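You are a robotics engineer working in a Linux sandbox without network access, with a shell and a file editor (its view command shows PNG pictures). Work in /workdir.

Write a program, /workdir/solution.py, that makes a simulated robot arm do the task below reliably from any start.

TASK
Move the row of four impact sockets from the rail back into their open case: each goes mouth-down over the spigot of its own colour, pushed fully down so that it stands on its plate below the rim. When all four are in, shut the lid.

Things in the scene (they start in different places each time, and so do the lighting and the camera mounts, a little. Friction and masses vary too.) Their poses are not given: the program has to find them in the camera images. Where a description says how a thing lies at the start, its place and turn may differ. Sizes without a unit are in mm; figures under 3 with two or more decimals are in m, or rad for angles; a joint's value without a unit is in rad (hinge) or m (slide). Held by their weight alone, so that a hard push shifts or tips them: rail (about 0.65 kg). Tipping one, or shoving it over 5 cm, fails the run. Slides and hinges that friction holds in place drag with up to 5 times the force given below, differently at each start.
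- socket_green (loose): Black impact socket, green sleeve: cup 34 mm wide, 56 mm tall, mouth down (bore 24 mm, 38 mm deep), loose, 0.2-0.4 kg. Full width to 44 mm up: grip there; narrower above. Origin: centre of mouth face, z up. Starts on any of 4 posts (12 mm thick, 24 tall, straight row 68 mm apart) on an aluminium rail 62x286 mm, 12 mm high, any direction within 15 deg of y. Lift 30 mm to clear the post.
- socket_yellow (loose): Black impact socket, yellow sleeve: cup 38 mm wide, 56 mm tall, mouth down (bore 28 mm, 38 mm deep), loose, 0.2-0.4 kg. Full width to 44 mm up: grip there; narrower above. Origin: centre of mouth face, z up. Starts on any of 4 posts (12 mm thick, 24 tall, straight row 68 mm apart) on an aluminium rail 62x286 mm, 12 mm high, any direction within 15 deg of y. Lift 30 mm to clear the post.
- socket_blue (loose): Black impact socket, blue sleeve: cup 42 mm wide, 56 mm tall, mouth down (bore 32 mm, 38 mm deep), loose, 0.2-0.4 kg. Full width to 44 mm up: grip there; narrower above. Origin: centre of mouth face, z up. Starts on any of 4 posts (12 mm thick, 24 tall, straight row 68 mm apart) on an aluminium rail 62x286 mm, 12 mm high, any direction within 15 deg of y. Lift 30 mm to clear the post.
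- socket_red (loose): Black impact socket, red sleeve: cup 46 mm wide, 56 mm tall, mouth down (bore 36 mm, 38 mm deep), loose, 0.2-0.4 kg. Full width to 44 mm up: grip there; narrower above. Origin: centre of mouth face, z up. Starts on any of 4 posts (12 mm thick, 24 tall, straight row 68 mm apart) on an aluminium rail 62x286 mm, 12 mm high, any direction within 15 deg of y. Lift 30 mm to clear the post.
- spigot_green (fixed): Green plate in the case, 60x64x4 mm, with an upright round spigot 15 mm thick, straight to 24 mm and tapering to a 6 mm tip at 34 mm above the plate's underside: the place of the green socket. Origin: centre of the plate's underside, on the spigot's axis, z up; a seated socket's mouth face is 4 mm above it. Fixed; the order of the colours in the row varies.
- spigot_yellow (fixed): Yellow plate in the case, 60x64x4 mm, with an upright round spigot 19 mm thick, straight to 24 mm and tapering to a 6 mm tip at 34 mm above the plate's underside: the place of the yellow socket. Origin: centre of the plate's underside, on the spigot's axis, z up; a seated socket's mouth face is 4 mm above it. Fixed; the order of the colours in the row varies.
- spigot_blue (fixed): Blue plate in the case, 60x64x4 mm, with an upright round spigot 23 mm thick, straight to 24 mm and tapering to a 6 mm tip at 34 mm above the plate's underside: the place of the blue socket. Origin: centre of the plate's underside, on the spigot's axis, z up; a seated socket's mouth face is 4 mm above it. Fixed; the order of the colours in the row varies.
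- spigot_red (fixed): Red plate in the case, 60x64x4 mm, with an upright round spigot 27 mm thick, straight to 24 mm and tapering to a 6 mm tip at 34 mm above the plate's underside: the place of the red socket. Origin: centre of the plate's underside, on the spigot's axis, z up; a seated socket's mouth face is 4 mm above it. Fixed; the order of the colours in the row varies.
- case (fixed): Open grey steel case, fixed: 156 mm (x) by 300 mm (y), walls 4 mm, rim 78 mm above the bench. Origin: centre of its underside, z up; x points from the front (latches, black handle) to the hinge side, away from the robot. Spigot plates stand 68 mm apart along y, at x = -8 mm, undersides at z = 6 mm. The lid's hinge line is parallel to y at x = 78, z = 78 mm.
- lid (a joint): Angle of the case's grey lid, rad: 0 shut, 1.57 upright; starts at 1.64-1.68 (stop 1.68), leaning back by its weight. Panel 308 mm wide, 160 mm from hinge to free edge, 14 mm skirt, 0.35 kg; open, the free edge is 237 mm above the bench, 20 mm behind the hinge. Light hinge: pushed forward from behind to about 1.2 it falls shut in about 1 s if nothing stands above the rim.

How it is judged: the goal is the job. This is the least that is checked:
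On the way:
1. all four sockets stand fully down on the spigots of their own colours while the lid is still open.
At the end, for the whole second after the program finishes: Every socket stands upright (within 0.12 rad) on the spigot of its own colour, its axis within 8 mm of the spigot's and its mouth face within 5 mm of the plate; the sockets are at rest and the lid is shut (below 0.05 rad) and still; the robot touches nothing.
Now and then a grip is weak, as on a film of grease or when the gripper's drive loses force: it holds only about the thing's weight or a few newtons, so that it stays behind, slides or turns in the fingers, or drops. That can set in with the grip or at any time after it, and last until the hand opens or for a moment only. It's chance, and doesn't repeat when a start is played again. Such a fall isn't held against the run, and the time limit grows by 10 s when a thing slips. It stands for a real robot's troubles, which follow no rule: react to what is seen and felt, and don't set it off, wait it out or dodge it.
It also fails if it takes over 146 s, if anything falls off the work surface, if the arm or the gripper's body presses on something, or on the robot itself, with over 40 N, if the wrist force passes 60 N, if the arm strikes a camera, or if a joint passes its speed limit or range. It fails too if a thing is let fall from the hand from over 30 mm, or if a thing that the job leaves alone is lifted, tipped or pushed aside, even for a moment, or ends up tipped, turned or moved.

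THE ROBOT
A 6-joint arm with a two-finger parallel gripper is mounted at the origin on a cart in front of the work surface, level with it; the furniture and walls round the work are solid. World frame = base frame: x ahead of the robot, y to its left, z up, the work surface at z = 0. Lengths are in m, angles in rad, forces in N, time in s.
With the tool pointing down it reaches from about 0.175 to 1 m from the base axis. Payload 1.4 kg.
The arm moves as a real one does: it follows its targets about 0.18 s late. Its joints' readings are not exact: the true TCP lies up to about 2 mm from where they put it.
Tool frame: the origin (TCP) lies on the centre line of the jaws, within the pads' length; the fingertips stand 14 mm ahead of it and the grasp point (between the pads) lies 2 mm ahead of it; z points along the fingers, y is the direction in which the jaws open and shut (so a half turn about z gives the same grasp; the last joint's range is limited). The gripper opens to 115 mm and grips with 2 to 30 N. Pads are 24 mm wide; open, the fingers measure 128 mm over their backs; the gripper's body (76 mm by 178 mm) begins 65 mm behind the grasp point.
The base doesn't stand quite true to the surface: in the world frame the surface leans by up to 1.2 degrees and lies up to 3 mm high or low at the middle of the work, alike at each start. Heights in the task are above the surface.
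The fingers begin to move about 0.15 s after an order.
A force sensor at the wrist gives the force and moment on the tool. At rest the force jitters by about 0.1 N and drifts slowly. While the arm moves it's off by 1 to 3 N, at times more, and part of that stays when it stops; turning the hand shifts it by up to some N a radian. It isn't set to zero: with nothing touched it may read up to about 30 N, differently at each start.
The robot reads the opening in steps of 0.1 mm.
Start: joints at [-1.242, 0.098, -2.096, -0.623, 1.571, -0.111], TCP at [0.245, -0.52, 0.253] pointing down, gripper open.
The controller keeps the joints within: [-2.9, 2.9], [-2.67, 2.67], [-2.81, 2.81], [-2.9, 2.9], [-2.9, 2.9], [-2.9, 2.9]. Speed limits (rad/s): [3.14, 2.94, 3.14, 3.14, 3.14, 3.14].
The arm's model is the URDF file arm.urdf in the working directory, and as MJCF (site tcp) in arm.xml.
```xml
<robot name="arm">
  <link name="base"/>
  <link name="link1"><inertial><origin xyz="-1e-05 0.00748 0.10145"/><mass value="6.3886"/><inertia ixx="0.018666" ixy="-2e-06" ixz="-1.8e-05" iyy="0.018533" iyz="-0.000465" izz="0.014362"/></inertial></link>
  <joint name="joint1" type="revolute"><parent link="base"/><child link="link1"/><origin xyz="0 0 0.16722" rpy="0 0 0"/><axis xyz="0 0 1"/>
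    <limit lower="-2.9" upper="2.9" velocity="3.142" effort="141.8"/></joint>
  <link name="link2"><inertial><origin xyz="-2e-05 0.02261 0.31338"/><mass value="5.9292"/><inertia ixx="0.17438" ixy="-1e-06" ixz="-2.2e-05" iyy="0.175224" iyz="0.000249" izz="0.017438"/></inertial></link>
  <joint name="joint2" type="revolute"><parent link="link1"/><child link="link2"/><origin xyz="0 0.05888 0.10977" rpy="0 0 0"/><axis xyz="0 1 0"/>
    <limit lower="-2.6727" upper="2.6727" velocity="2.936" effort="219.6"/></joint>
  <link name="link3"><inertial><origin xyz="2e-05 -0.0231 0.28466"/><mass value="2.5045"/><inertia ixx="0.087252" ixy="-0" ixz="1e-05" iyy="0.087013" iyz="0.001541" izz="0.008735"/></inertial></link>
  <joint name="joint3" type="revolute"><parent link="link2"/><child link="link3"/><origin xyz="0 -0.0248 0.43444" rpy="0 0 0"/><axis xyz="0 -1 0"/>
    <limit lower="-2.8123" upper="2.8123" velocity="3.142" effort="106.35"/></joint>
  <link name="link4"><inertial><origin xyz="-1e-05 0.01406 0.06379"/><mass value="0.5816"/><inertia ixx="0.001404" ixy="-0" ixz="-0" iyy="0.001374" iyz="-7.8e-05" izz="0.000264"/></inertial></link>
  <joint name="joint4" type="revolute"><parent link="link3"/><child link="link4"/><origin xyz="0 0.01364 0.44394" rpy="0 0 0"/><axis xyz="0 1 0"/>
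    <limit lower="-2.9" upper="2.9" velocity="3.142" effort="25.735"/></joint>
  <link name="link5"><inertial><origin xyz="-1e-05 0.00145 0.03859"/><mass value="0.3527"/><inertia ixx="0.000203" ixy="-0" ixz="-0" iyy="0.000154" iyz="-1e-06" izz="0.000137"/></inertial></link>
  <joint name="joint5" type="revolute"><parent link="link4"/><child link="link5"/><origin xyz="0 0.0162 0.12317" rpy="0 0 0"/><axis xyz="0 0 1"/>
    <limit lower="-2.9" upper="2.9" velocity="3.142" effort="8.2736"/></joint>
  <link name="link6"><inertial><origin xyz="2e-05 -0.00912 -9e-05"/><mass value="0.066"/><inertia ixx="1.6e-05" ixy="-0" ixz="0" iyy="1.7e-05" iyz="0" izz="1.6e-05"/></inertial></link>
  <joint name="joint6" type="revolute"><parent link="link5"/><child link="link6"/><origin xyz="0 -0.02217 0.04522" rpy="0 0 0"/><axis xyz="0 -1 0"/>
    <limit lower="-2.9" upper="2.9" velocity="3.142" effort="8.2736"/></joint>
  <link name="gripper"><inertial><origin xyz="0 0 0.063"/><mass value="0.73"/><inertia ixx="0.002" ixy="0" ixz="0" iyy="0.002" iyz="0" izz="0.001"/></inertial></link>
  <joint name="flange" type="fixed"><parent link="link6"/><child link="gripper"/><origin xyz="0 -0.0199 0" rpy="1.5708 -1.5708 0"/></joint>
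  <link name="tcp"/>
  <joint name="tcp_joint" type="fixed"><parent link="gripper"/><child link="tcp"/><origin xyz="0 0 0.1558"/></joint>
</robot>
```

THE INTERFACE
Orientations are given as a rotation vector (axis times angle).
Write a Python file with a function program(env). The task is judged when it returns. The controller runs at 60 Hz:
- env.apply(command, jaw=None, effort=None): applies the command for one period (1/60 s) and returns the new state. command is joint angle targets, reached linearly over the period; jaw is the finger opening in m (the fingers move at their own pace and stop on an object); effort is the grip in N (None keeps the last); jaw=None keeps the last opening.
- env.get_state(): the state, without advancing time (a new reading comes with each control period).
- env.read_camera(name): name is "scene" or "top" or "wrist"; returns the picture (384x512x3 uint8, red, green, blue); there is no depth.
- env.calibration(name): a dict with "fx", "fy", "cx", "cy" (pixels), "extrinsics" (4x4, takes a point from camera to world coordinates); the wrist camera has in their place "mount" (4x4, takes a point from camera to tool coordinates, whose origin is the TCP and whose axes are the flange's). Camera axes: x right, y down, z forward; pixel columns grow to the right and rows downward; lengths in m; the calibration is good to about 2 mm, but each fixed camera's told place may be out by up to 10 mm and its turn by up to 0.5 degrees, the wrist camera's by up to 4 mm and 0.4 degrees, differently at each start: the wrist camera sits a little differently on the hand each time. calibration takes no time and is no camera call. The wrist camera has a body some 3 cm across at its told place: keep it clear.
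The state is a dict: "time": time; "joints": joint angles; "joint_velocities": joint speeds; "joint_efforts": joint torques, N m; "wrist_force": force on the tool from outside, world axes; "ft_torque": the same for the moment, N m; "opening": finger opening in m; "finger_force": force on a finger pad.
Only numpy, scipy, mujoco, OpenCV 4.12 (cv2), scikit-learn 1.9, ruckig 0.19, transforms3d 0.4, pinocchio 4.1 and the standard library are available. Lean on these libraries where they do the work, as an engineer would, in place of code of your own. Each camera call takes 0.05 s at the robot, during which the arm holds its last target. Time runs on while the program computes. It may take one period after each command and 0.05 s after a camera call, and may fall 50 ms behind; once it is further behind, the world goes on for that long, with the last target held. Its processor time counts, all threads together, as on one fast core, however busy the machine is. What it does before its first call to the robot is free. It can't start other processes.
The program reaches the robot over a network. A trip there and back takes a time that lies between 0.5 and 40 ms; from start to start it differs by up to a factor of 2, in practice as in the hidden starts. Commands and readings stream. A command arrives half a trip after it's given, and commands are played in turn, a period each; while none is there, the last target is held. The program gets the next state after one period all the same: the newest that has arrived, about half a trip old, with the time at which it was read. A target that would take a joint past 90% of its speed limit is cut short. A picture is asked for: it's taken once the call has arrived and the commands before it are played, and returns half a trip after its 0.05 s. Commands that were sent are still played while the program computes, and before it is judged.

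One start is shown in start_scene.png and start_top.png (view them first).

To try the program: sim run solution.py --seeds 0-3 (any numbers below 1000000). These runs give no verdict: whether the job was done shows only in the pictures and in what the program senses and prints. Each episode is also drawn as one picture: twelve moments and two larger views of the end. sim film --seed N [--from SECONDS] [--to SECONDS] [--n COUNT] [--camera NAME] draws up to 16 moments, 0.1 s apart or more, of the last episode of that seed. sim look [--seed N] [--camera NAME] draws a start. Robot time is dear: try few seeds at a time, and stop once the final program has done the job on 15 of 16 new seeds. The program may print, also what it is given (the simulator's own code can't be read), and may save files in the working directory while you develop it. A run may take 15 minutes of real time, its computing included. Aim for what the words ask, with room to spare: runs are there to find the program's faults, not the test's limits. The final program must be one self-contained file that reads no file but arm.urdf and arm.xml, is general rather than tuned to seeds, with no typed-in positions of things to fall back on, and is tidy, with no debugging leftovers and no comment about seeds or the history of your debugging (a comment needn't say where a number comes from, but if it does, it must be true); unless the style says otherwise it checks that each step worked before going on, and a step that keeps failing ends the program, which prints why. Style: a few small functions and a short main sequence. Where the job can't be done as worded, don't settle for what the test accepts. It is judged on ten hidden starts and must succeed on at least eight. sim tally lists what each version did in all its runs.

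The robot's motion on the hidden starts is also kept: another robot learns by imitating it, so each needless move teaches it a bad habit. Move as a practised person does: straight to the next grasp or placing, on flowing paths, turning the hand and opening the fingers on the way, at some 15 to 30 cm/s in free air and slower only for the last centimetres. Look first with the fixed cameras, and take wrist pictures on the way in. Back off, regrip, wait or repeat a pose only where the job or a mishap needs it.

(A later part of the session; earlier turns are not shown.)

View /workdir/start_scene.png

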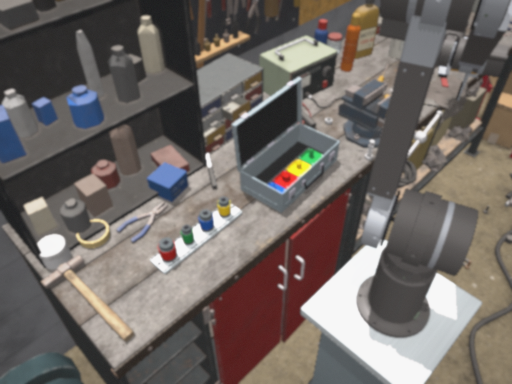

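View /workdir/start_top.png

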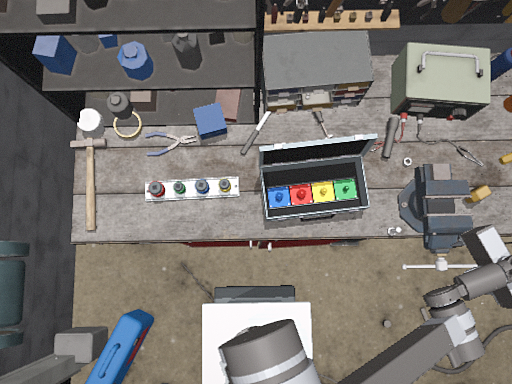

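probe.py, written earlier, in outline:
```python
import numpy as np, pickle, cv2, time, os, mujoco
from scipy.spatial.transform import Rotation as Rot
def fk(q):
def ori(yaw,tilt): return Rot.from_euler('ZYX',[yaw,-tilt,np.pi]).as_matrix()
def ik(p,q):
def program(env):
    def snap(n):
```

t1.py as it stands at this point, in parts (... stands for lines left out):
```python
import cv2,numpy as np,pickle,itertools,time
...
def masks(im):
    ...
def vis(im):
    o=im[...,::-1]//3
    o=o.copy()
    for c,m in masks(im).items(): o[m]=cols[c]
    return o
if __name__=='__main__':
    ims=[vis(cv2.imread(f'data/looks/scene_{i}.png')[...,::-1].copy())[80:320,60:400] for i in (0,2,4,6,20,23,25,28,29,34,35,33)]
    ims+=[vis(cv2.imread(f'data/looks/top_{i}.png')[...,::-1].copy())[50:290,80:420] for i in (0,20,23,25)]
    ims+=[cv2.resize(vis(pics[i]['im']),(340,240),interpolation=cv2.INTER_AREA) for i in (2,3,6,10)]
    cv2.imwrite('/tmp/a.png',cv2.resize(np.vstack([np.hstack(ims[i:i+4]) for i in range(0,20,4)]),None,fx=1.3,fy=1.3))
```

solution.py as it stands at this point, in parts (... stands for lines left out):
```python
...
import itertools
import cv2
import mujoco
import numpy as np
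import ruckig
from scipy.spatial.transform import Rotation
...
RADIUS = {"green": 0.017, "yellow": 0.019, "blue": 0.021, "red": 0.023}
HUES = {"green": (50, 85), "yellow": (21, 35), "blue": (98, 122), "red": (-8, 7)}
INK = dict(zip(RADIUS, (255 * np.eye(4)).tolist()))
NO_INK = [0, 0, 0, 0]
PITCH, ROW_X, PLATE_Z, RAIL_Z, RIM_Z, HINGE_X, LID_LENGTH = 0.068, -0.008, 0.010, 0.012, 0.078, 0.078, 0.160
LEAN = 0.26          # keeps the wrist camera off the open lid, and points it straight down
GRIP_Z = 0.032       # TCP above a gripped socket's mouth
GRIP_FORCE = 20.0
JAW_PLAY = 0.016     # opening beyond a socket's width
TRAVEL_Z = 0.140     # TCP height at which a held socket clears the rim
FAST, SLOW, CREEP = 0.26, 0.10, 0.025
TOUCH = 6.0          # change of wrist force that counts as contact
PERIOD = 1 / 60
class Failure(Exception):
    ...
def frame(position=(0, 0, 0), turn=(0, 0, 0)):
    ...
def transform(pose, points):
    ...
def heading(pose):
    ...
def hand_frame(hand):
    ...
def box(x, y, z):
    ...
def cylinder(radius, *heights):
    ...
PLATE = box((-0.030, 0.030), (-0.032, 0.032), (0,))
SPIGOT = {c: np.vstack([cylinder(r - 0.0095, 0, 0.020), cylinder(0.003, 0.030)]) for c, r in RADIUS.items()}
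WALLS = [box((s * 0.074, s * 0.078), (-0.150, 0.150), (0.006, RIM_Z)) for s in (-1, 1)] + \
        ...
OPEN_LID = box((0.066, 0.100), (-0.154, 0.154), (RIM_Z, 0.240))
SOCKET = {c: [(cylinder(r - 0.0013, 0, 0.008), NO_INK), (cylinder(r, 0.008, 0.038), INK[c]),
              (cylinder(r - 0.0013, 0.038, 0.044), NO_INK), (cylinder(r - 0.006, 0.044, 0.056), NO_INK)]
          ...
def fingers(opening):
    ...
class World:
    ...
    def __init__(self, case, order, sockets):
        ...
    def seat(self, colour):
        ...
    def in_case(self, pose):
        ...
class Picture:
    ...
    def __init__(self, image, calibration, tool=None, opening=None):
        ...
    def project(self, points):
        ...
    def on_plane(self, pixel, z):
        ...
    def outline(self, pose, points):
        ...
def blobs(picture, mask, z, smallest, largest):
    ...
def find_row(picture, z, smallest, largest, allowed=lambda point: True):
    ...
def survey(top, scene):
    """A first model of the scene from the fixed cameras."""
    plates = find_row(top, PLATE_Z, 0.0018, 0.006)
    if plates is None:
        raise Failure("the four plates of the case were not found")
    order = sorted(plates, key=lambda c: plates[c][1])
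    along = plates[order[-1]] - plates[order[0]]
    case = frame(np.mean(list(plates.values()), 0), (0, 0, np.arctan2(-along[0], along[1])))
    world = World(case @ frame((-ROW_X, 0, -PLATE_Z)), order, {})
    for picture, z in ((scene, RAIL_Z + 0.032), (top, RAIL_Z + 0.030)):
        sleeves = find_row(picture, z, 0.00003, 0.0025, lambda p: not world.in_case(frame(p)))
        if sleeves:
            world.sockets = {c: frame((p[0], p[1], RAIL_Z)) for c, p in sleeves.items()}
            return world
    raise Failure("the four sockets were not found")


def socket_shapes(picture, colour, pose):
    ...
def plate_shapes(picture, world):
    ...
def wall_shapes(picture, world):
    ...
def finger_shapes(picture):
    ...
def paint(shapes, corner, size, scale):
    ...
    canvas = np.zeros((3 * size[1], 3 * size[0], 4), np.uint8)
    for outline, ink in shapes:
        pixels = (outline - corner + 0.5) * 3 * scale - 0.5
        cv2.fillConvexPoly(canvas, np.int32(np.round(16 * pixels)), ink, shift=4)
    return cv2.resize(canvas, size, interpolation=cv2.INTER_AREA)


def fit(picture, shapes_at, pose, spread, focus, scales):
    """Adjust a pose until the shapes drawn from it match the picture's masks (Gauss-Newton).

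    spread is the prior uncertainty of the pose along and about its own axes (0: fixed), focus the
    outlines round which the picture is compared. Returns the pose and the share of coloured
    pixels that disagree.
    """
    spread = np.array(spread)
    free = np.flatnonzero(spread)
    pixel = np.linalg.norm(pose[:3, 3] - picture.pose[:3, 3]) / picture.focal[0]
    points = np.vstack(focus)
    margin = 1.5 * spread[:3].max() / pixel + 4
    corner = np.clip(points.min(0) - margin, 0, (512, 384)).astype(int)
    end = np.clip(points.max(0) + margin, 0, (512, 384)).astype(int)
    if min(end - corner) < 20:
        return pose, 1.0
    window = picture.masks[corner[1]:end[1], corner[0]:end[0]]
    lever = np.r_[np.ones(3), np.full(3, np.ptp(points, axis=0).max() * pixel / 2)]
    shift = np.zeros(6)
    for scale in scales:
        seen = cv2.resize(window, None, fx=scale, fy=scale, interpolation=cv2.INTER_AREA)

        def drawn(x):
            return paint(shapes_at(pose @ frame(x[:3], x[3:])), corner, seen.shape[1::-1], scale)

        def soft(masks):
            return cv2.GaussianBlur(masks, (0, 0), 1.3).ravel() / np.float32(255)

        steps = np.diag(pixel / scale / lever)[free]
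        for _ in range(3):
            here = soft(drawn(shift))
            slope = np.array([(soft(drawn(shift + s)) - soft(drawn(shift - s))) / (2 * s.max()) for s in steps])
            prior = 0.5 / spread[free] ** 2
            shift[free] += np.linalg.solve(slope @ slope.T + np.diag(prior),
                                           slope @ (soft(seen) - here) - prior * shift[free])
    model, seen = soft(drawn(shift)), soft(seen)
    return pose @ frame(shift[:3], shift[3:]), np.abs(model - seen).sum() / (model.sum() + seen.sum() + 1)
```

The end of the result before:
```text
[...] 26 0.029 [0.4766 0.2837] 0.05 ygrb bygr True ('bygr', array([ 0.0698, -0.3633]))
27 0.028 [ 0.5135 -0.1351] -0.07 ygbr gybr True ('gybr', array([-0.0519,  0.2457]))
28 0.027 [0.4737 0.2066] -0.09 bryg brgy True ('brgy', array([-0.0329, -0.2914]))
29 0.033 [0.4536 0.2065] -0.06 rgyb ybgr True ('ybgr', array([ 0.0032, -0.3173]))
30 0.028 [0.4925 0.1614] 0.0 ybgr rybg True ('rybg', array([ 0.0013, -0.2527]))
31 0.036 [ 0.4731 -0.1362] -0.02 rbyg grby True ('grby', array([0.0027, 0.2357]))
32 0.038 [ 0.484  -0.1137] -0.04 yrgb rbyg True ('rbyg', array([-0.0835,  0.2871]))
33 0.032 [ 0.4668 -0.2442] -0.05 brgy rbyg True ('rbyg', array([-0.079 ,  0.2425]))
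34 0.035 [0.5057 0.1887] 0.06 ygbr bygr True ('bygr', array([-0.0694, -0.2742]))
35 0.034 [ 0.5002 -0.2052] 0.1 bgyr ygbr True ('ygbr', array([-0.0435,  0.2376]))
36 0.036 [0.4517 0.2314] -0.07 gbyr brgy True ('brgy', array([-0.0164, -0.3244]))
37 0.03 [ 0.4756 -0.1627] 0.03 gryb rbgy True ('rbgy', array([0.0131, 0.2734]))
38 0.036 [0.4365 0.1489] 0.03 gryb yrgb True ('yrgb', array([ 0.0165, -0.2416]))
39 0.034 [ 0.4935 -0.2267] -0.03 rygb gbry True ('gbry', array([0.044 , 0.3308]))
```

```bash
cd /workdir; cat > t4.py <<'E'
from solution import *
import pickle,time
from probe import fk
np.set_printoptions(precision=4,suppress=True,linewidth=200)
pics,log=pickle.load(open('data/probe.pkl','rb'))
P=[Picture(p['im'],p['c'],*( (fk(p['a']['joints']),p['a']['opening']) if p['n']=='wrist' else ())) for p in pics]
print('shelf',[P[0].on_plane(np.array(u),0) for u in ((185,125),(270,126))])
w=survey(P[0],P[1]); print(w.case[:3,3],heading(w.case),{c:p[:3,3] for c,p in w.sockets.items()})
for i in (2,3,4,6):
  for c in RADIUS:
    t=time.process_time();p=P[i];f=finger_shapes(p)
    q,e=fit(p,lambda x:socket_shapes(p,c,x)+f,w.sockets[c],(.015,.015,.005,0,0,0),[o for o,_ in socket_shapes(p,c,w.sockets[c])],(.12,.3,.7))
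    print(i,c,q[:3,3],round(e,2),round(time.process_time()-t,3))
for i in (6,7,8,9,10,11):
    t=time.process_time();p=P[i];f=finger_shapes(p)
    def sh(x):
        v=World(x,w.order,{});return plate_shapes(p,v)+wall_shapes(p,v)+f
    q,e=fit(p,sh,w.case,(.015,.015,.008,0,0,.05),[o for o,_ in plate_shapes(p,w)],(.12,.4))
    print(i,q[:3,3],round(heading(q),4),round(e,2),round(time.process_time()-t,3))
E
OMP_NUM_THREADS=1 OPENBLAS_NUM_THREADS=1 python t4.py
```

```text
shelf [array([0.7093, 0.2454, 0.    ]), array([ 0.7047, -0.0252,  0.    ])]
[0.4528 0.2497 0.    ] -0.12470820102043312 {'yellow': array([ 0.4555, -0.1722,  0.012 ]), 'red': array([0.4045, 0.0234, 0.012 ]), 'blue': array([ 0.4381, -0.1048,  0.012 ]), 'green': array([ 0.4241, -0.0435,  0.012 ])}
2 green [ 0.4442 -0.0564  0.0077] 0.53 0.023
2 yellow [ 0.4543 -0.174   0.0092] 0.93 0.019
2 blue [ 0.4453 -0.1104 -0.0058] 0.91 0.017
2 red [0.4261 0.0104 0.0095] 0.09 0.026
3 green [ 0.4443 -0.0587  0.01  ] 0.57 0.027
3 yellow [ 0.455  -0.1704  0.0052] 0.93 0.021
3 blue [ 0.4376 -0.1091 -0.0034] 0.94 0.019
3 red [0.4266 0.0076 0.0122] 0.07 0.023
4 green [ 0.4229 -0.0422  0.0049] 0.92 0.021
4 yellow [ 0.4798 -0.1917  0.0146] 0.12 0.019
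4 blue [ 0.4453 -0.1262 -0.0164] 0.9 0.022
4 red [ 0.4057  0.0178 -0.0029] 0.92 0.023
6 green [ 0.4455 -0.0634  0.0109] 0.2 0.017
6 yellow [ 0.4552 -0.19    0.0134] 1.0 0.014
6 blue [ 0.4625 -0.1272  0.0146] 0.18 0.019
6 red [0.4039 0.0228 0.0086] 0.93 0.018
6 [0.4434 0.2459 0.0025] -0.1128 0.02 0.025
7 [0.4435 0.2445 0.003 ] -0.1112 0.02 0.029
8 [0.444  0.2464 0.0031] -0.1116 0.03 0.036
9 [0.4441 0.2465 0.0027] -0.1111 0.03 0.036
10 [0.4442 0.2466 0.0021] -0.1096 0.03 0.028
11 [0.4439 0.2463 0.0025] -0.1114 0.03 0.031
```

```bash
cd /workdir; python - <<'E'
s=open('solution.py').read()
s=s.replace("((scene, RAIL_Z + 0.032), (top, RAIL_Z + 0.030))","((top, RAIL_Z + 0.030), (scene, RAIL_Z + 0.012))")
s+='''

def outlines(shapes):
    return [outline for outline, _ in shapes]


def measure_case(picture, world, held):
    """Refine the case's pose from a wrist picture; held is the colour and tool-frame pose of the load."""
    front = socket_shapes(picture, held[0], picture.tool @ held[1]) + finger_shapes(picture)
    inside = [s for c, p in world.sockets.items() if world.in_case(p) for s in socket_shapes(picture, c, p)]

    def shapes_at(case):
        trial = World(case, world.order, {})
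        return plate_shapes(picture, trial) + inside + wall_shapes(picture, trial) + front

    case, mismatch = fit(picture, shapes_at, world.case, (0.015, 0.015, 0.008, 0, 0, 0.05),
                         outlines(plate_shapes(picture, world)), (0.12, 0.4))
    print('case', case[:3, 3], heading(case), mismatch)  #DEV
    if mismatch < 0.12:
        world.case = case
    return mismatch < 0.12


def fit_socket(picture, world, colour, pose, spread, scales=(0.25, 0.7)):
    """Fit one socket, with the plates behind it and the fingers and the case's walls in their places."""
    behind, front = plate_shapes(picture, world), finger_shapes(picture)
    walls = wall_shapes(picture, world)
    if world.in_case(pose) and pose[2, 3] < RIM_Z / 2:
        front = walls + front
    else:
        behind = behind + walls
    behind, front = ([(o, ink) for o, ink in shapes if ink in (INK[colour], NO_INK)] for shapes in (behind, front))
    return fit(picture, lambda trial: behind + socket_shapes(picture, colour, trial) + front, pose, spread,
               outlines(socket_shapes(picture, colour, pose)), scales, INK[colour])


def measure_standing(picture, world, colour):
    """Refine the place of a socket that stands near where it is thought to be."""
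    pose = world.sockets[colour].copy()
    near = np.zeros((384, 512), np.uint8)
    cv2.fillConvexPoly(near, np.int32(picture.outline(pose, cylinder(RADIUS[colour] + 0.025, 0.008, 0.038))), 255)
    x, y, width, height = cv2.boundingRect(near & picture.masks[..., list(RADIUS).index(colour)])
    if min(width, height) < 15:
        return False
    pose[:2, 3] = picture.on_plane(np.array([x + width / 2, y + height / 2]), pose[2, 3] + 0.028)[:2]
    pose, mismatch = fit_socket(picture, world, colour, pose, (0.006, 0.006, 0.003, 0, 0, 0))
    print('standing', colour, pose[:3, 3], mismatch)  #DEV
    if mismatch < 0.4:
        world.sockets[colour] = pose
    return mismatch < 0.4


def measure_held(picture, world, colour, grip):
    """The pose in the tool frame of the socket in the hand, or None if it is not seen there."""
    pose, mismatch = fit_socket(picture, world, colour, picture.tool @ grip, (0.008, 0.004, 0.008, 0, 0.15, 0))
    print('held', colour, (np.linalg.inv(picture.tool @ grip) @ pose)[:3, 3], pose[:3, 2], mismatch)  #DEV
    return np.linalg.inv(picture.tool) @ pose if mismatch < 0.4 else None


def is_seated(picture, world, colour):
    seat = world.seat(colour)
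    pose, mismatch = fit_socket(picture, world, colour, seat, (0.006, 0.006, 0.004, 0, 0, 0))
    offset = pose[:3, 3] - seat[:3, 3]
    print('seated', colour, offset, mismatch)  #DEV
    return mismatch < 0.25 and np.linalg.norm(offset[:2]) < 0.009 and offset[2] < 0.008


# ---------------------------------------------------------------- the arm

class Arm:
    """Streams jerk-limited hand motion. A new goal may be set at any time, which rounds the corner."""

    def __init__(self, env):
        self.model = mujoco.MjModel.from_xml_path("arm.xml")
        self.data = mujoco.MjData(self.model)
        self.generator = ruckig.Ruckig(5, PERIOD)
        self.plan, self.next = ruckig.InputParameter(5), ruckig.OutputParameter(5)
        self.plan.max_acceleration = [0.8, 0.8, 0.9, 3.0, 3.0]
        self.plan.max_jerk = [6.0, 6.0, 9.0, 20.0, 20.0]
        timed, free = ruckig.Synchronization.Time, ruckig.Synchronization.No
        self.plan.per_dof_synchronization = [timed, timed, free, timed, timed]
        self.env, self.state = env, env.get_state()
        self.joints = np.array(self.state["joints"])
        tool = self.tool(self.joints)
        self.plan.current_position = [*tool[:3, 3], np.arctan2(tool[1, 0], tool[0, 0]), 0]
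        self.jaw = None
        self.aim(self.hand)

    @property
    def hand(self):
        """The commanded hand pose."""
        return np.array(self.plan.current_position)

    def tool(self, joints=None):
        self.data.qpos[:] = self.state["joints"] if joints is None else joints
        mujoco.mj_kinematics(self.model, self.data)
        pose = frame(self.data.site_xpos[0])
        pose[:3, :3] = self.data.site_xmat[0].reshape(3, 3)
        return pose

    def aim(self, goal, speed=FAST):
        self.goal = np.array(goal)
        self.plan.target_position = self.goal.tolist()
        self.plan.max_velocity = [FAST, FAST, speed, 1.2, 1.0]
        self.arrived = False

    def step(self):
        self.arrived = self.generator.update(self.plan, self.next) == ruckig.Result.Finished
        self.next.pass_to_input(self.plan)
        wanted, jacobian = hand_frame(self.hand), np.zeros((6, 6))
        for _ in range(2):
            tool = self.tool(self.joints)
            mujoco.mj_comPos(self.model, self.data)
            mujoco.mj_jacSite(self.model, self.data, jacobian[:3], jacobian[3:], 0)
            turn = Rotation.from_matrix(wanted[:3, :3] @ tool[:3, :3].T).as_rotvec()
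            self.joints = self.joints + np.linalg.solve(jacobian, np.r_[wanted[:3, 3] - tool[:3, 3], turn])
        self.state = self.env.apply(self.joints, self.jaw, GRIP_FORCE)

    def move(self, goal, speed=FAST, until=lambda: False):
        """Head for a goal; return on arrival, or earlier and still moving once until() holds."""
        self.aim(goal, speed)
        while not (self.arrived or until()):
            self.step()

    def within(self, distance):
        return lambda: np.linalg.norm((self.goal - self.hand)[:2]) < distance

    def above(self, z):
        return lambda: self.hand[2] > z

    def wait(self, seconds, until=lambda: False):
        for _ in range(round(seconds / PERIOD)):
            if until():
                break
            self.step()

    def halt(self, rise=0.0):
        """Give up the goal and hold the height that the hand has really reached."""
        hand = self.hand
        hand[2] = self.tool()[2, 3] + rise
        self.plan.current_position = hand.tolist()
        self.plan.current_velocity = self.plan.current_acceleration = [0.0] * 5
        self.aim(hand)

    def lower(self, goal, slow_from, speed):
        """Go down to a goal, at the given speed below a height; stop and return True on contact."""
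        forces = [self.state["wrist_force"][2]]

        def touched():
            forces.append(self.state["wrist_force"][2])
            return min(forces[-2:]) - np.median(forces[-45:]) > TOUCH

        for z, pace in ((slow_from, FAST), (goal[2], speed)):
            self.aim(np.r_[goal[:2], goal[2], goal[3:]], pace)
            while not self.arrived and self.hand[2] - z > (self.plan.current_velocity[2] ** 2 - speed ** 2) / 1.2 * (z > goal[2]) - 1e-6:
                self.step()
                if touched():
                    self.halt()
                    return True
        return False

    def holds(self, colour):
        return abs(self.state["opening"] - 2 * RADIUS[colour]) < 0.005

    def look(self, camera="wrist"):
        before, image = self.env.get_state(), self.env.read_camera(camera)
        self.state = after = self.env.get_state()
        if camera != "wrist":
            return Picture(image, self.env.calibration(camera))
        # The picture is taken at the start of the call's 0.05 s.
        share = max(0.0, 1 - 0.05 / max(after["time"] - before["time"], 0.05))
        joints = (1 - share) * before["joints"] + share * after["joints"]
        return Picture(image, self.env.calibration(camera), self.tool(joints), before["opening"])


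def at_height(hand, z):
    return np.r_[hand[:2], z, hand[3:]]


# ---------------------------------------------------------------- clearance

def lattice(corners, spacing):
    axes = [np.linspace(a, b, int((b - a) / spacing) + 2) for a, b in zip(corners.min(0), corners.max(0))]
    return box(*axes)


HAND_BODY = np.vstack([lattice(box((-0.038, 0.038), (-0.089, 0.089), (-0.140, -0.063)), 0.025),
                       box((0.060, 0.092), (0.011, 0.043), (-0.151, -0.119))])


def clearance(world, hand, opening, ignore=None):
    """Least gap between the hand and the case or the sockets, less a margin for the hand's body."""
    tips = np.vstack([np.linspace(f[:4], f[4:], 7).reshape(-1, 3) for f in fingers(opening)])
    tips = np.vstack([tips, tips * (0, 1, 1)])
    points = transform(hand_frame(hand), np.vstack([tips, HAND_BODY]))
    margin = np.r_[np.zeros(len(tips)), np.full(len(HAND_BODY), 0.008)]
    local = transform(np.linalg.inv(world.case), points)
    gaps = [np.maximum(b.min(0) - local, local - b.max(0)).max(1) for b in WALLS + [OPEN_LID]]
    for colour, pose in world.sockets.items():
        if colour != ignore:
            x, y, z = transform(np.linalg.inv(pose), points).T
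            gaps.append(np.maximum(np.hypot(x, y) - RADIUS[colour], np.abs(z - 0.028) - 0.028))
    return (np.min(gaps, 0) - margin).min()


def plan_grasp(world, colour):
    """The grasp of a standing socket that has room and needs the least turn on the way to the case."""
    point = world.sockets[colour][:3, 3] + (0, 0, GRIP_Z)
    opening, best, best_gap = 2 * RADIUS[colour] + JAW_PLAY, None, -np.inf
    for turn in sorted(np.radians(np.arange(-90, 91, 10)), key=abs):
        grasp = np.r_[point, heading(world.case) + turn, LEAN]
        gap = min(clearance(world, at_height(grasp, z), opening, colour) for z in (point[2], 0.09, TRAVEL_Z))
        if gap > best_gap:
            best, best_gap = grasp, gap
        if gap > 0.005:
            break
    print('grasp', best, best_gap)  #DEV
    return best


def travel(arm, world, goal, until):
    """Cross to a goal, swerving round the open lid if the straight way is too close to it."""
    start = at_height(arm.hand, goal[2])
    for swerve, share in [(0, 0.5), *itertools.product((0.02, 0.04, 0.07, 0.10), (0.25, 0.75))]:
        via = start + share * (goal - start)
        via[:3] -= swerve * world.case[:3, 0]
        way = np.vstack([np.linspace(start, via, 6)[1:], np.linspace(via, goal, 6)[1:-1]])
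        if all(clearance(world, hand, 0.06) > 0.004 for hand in way):
            break
    else:
        swerve = 0
    print('swerve', swerve, share)  #DEV
    if swerve:
        arm.move(via, until=lambda: arm.within(0.04)() or until())
    arm.move(goal, until=until)


# ---------------------------------------------------------------- the steps

def pick(arm, world, colour):
    """Fetch a standing socket. Returns its pose in the tool frame."""
    arm.jaw = 2 * RADIUS[colour] + JAW_PLAY
    grasp = plan_grasp(world, colour)
    travel(arm, world, at_height(grasp, TRAVEL_Z), arm.within(0.025))
    picture = arm.look()
    if not measure_standing(picture, world, colour):
        raise Failure("not seen")
    grasp[:3] = world.sockets[colour][:3, 3] + (0, 0, GRIP_Z)
    arm.move(at_height(grasp, grasp[2] + 0.06), until=arm.within(0.003))
    if arm.lower(grasp, grasp[2] + 0.04, SLOW):
        raise Failure("touch")
    arm.jaw = 0.0
    arm.wait(1.0, lambda: arm.state["finger_force"] > 0.7 * GRIP_FORCE)
    del world.sockets[colour]
    arm.move(at_height(grasp, TRAVEL_Z), until=arm.above(TRAVEL_Z - 0.02))
    return np.linalg.inv(hand_frame(grasp)) @ frame(grasp[:3] - (0, 0, GRIP_Z), (0, 0, grasp[3]))


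def hand_for(world, colour, grip):
    """The hand pose that stands the held socket on its seat."""
    lean = np.arctan2(grip[0, 2], -grip[2, 2])
    hand = np.r_[0, 0, 0, heading(world.case), lean]
    hand[:3] = world.seat(colour)[:3, 3] - (hand_frame(hand) @ grip)[:3, 3]
    return hand


def place(arm, world, colour, grip, first):
    grip = measure_held(arm.look(), world, colour, grip)
    if grip is None:
        raise Failure("lost")
    seated = hand_for(world, colour, grip)
    print(seated)
    travel(arm, world, at_height(seated, TRAVEL_Z), arm.within(0.02))
    picture = arm.look()
    if first:
        measure_case(picture, world, (colour, grip))
    seated = hand_for(world, colour, grip)
    arm.move(at_height(seated, TRAVEL_Z - 0.02), until=arm.within(0.005))
    touched = arm.lower(at_height(seated, seated[2] + 0.004), seated[2] + 0.035, SLOW) or \\
        arm.lower(at_height(seated, seated[2] - 0.012), seated[2] + 0.035, CREEP)
    print('touch', touched, arm.tool()[2, 3] - seated[2], arm.state['time'])
    arm.jaw = 2 * RADIUS[colour] + JAW_PLAY - 0.004
    arm.wait(0.5, lambda: arm.state["opening"] > 2 * RADIUS[colour] + 0.001)
    arm.move(at_height(seated, TRAVEL_Z), until=arm.above(0.11))
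    world.sockets[colour] = world.seat(colour)
    is_seated(arm.look(), world, colour)


def shut_lid(arm, world):
    def behind(angle, gap, radius):
        point = frame((HINGE_X, 0, RIM_Z), (0, angle, 0))[:3] @ (-radius, 0, gap, 1)
        return np.r_[transform(world.case, point), heading(world.case), 0.4]
    arm.jaw = 0.03
    start = behind(1.68, 0.033, LID_LENGTH - 0.012)
    over = at_height(start, 0.275)
    arm.move(at_height(arm.hand, 0.275), until=arm.above(0.19))
    arm.move(over, until=arm.within(0.006))
    arm.move(start, until=lambda: arm.hand[2] < start[2] + 0.008)
    arm.move(behind(1.15, 0.015, LID_LENGTH - 0.012))
    for _ in range(8):
        arm.wait(0.2)
        arm.look()


def program(env):
    arm = Arm(env)
    world = survey(arm.look("top"), arm.look("scene"))
    centre = world.case[:3, 3]
    for n, colour in enumerate(sorted(RADIUS, key=lambda c: np.linalg.norm(world.sockets[c][:3, 3] - centre))):
        if n == 0:
            goal = at_height(plan_grasp(world, colour), 0.25)
            arm.jaw = 2 * RADIUS[colour] + JAW_PLAY
            arm.move(goal, until=lambda: arm.hand[1] > -0.38)
        place(arm, world, colour, pick(arm, world, colour), n == 0)
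    shut_lid(arm, world)
'''
s=s.replace("def fit(picture, shapes_at, pose, spread, focus, scales):","def fit(picture, shapes_at, pose, spread, focus, scales, inks=(255, 255, 255, 255)):")
s=s.replace("corner[0]:end[0]]\n","corner[0]:end[0]] & np.uint8(inks)\n")
open('solution.py','w').write(s)
E
cat > devtail.py <<'E'

# ---- dev wrapper
import pickle as _p, os as _os, traceback as _tb
np.set_printoptions(precision=4,suppress=True,linewidth=200)
class _Rec:
    def __init__(s,env): s.env=env; s.log=[]; s.pics=[]; s.hook=None
    def get_state(s): return s.env.get_state()
    def calibration(s,n): return s.env.calibration(n)
    def apply(s,q,jaw=None,effort=None):
        if s.hook: jaw,effort=s.hook(s,q,jaw,effort)
        st=s.env.apply(q,jaw,effort); s.log.append((np.array(q),jaw,st)); return st
    def read_camera(s,n):
        a=s.env.get_state(); im=s.env.read_camera(n); s.pics.append(dict(n=n,im=im,a=a,b=s.env.get_state(),c=s.env.calibration(n))); return im
_program=program
def program(env):
    r=_Rec(env); r.hook=globals().get('HOOK')
    try: _program(r)
    except Exception: print(_tb.format_exc())
    tag='%05d'%(abs(int(r.pics[0]['c']['extrinsics'][:3,3].sum()*1e7))%100000)
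    print('TAG',tag,'end',r.env.get_state()['time'])
    _p.dump((r.pics,r.log),open('data/run_%s.pkl'%tag,'wb'))
E
cat > dev.sh <<'E'
#!/bin/bash
cd /workdir; cat solution.py devtail.py $2 > dev.py; sim run dev.py --seeds $1
E
chmod +x dev.sh; ./dev.sh 0
```

```text
seed 0: ran (34.54 s, 0.11 s of it while the program computed)
  peaks (forces smoothed over 0.04 s; joint_speed as a share of its limit): {'wrist_N': 20.34, 'joint_speed': 0.4}
  printed:
    grasp [ 0.4229  0.0054  0.044  -0.1247  0.26  ] 0.008661520388979532
    grasp [ 0.4229  0.0054  0.044  -0.1247  0.26  ] 0.008661520388979532
    swerve 0 0.5
    standing red [0.4263 0.0078 0.0101] 0.09053687
    held red [ 0.0004 -0.0023 -0.003 ] [-0.0063  0.0007  1.    ] 0.25091028
    [ 0.458   0.3542  0.045  -0.1247  0.2437]
    swerve 0 0.5
    case [0.4439 0.2459 0.0006] -0.10930835852661458 0.05889634
    touch True 0.001559554715205816 7.075
    seated red [0.0017 0.0012 0.0011] 0.12445947
    grasp [ 0.445  -0.0565  0.044  -0.1093  0.26  ] 0.011341344175862602
    swerve 0 0.5
    standing green [ 0.4432 -0.0621  0.0118] 0.17489569
    held green [ 0.0003 -0.0018 -0.0078] [-0.0167  0.0004  0.9999] 0.2674676
    [ 0.4257  0.1471  0.0503 -0.1093  0.2359]
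    swerve 0 0.5
    touch True -0.004668643779386902 13.7167
    seated green [ 0.0014  0.     -0.0051] 0.08181933
    grasp [ 0.456  -0.1223  0.044  -0.1093  0.26  ] 0.010506710723969224
    swerve 0 0.5
    standing blue [ 0.4607 -0.1281  0.0113] 0.23003867
    held blue [-0.0004 -0.0021 -0.006 ] [-0.0092 -0.0013  1.    ] 0.25967893
    [ 0.4335  0.2149  0.0486 -0.1093  0.2443]
    swerve 0 0.5
    touch True -0.0012159493601303917 20.4083
    seated blue [ 0.0022  0.0004 -0.0024] 0.10148519
    grasp [ 0.4782 -0.1867  0.044  -0.1093  0.26  ] 0.1752472531357118
    swerve 0.02 0.25
    standing yellow [ 0.4778 -0.1938  0.011 ] 0.23141491
    held yellow [-0.0008 -0.0022 -0.0054] [-0.0262  0.0002  0.9997] 0.26410565
    [ 0.4419  0.2825  0.0479 -0.1093  0.2284]
    swerve 0.02 0.25
    touch True 0.0015172484274293685 28.0667
    seated yellow [ 0.0012  0.0016 -0.0037] 0.2791778
    TAG 96386 end 33.1833
seed 0 drawn, picture: /workdir/pics/film_4_0.png
1 run
```

View /workdir/pics/film_4_0.png

```bash
cd /workdir; cat > show.py <<'E'
import sys,pickle,cv2,numpy as np
pics,log=pickle.load(open(f'data/run_{sys.argv[1]}.pkl','rb'))
idx=eval(sys.argv[2]) if len(sys.argv)>2 else range(2,len(pics))
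ims=[]
for i in idx:
    im=pics[i]['im'][...,::-1].copy();cv2.putText(im,'%d t=%.1f'%(i,pics[i]['a']['time']),(5,20),0,.6,(255,255,0),2);ims.append(im)
while len(ims)%4: ims.append(ims[0]*0)
cv2.imwrite('/tmp/a.png',np.vstack([np.hstack(ims[i:i+4]) for i in range(0,len(ims),4)]))
E
cat > plot.py <<'E'
import sys,pickle,cv2,numpy as np
from probe import fk
pics,log=pickle.load(open(f'data/run_{sys.argv[1]}.pkl','rb'))
t=np.array([l[2]['time'] for l in log]);Y=np.array([fk(l[2]['joints'])[:3,3] for l in log]);F=np.array([l[2]['wrist_force'] for l in log]);F-=F[0]
V=np.r_[0,0,np.linalg.norm(Y[2:]-Y[:-2],axis=1)/(t[2:]-t[:-2]+1e-9)]
t0,t1=(float(sys.argv[2]),float(sys.argv[3])) if len(sys.argv)>2 else (0,t[-1])
W=1700;im=np.full((1300,W,3),255,np.uint8);k=(t>=t0)&(t<=t1)
X=(t[k]-t0)/(t1-t0)*W
for s in range(int(t0),int(t1)+1): x=int((s-t0)/(t1-t0)*W);cv2.line(im,(x,0),(x,900),(220,220,220));cv2.putText(im,str(s),(x,12),0,.4,(0,0,0))
def pl(y,b,sc,c,n):
    cv2.line(im,(0,b),(W,b),(180,180,180));cv2.polylines(im,[np.int32(np.c_[X,b-y[k]*sc])],False,c,1,cv2.LINE_AA);cv2.putText(im,n,(5,b-5),0,.5,(0,0,0))
pl(Y[:,2],300,1000,(0,0,0),'z');pl(V,480,500,(0,0,255),'v (500px=1m/s)')
for j,c in enumerate([(0,0,255),(0,160,0),(255,0,0)]): pl(F[:,j],680,6,c,'F 6px/N')
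pl(np.array([l[2]['opening'] for l in log]),890,1500,(0,0,0),'');pl(np.array([l[2]['finger_force'] for l in log]),890,4,(200,0,200),'open/ff')
cv2.polylines(im,[np.int32(np.c_[450-Y[k,1]*800,1290-Y[k,2]*1200])],False,(0,0,0),1,cv2.LINE_AA)
cv2.polylines(im,[np.int32(np.c_[1250-Y[k,1]*800,1290-(Y[k,0]-.2)*800])],False,(0,0,0),1,cv2.LINE_AA)
cv2.imwrite('/tmp/b.png',im)
E
python show.py 96386 "range(2,22)"; python plot.py 96386
```

View /tmp/a.png

View /tmp/b.png

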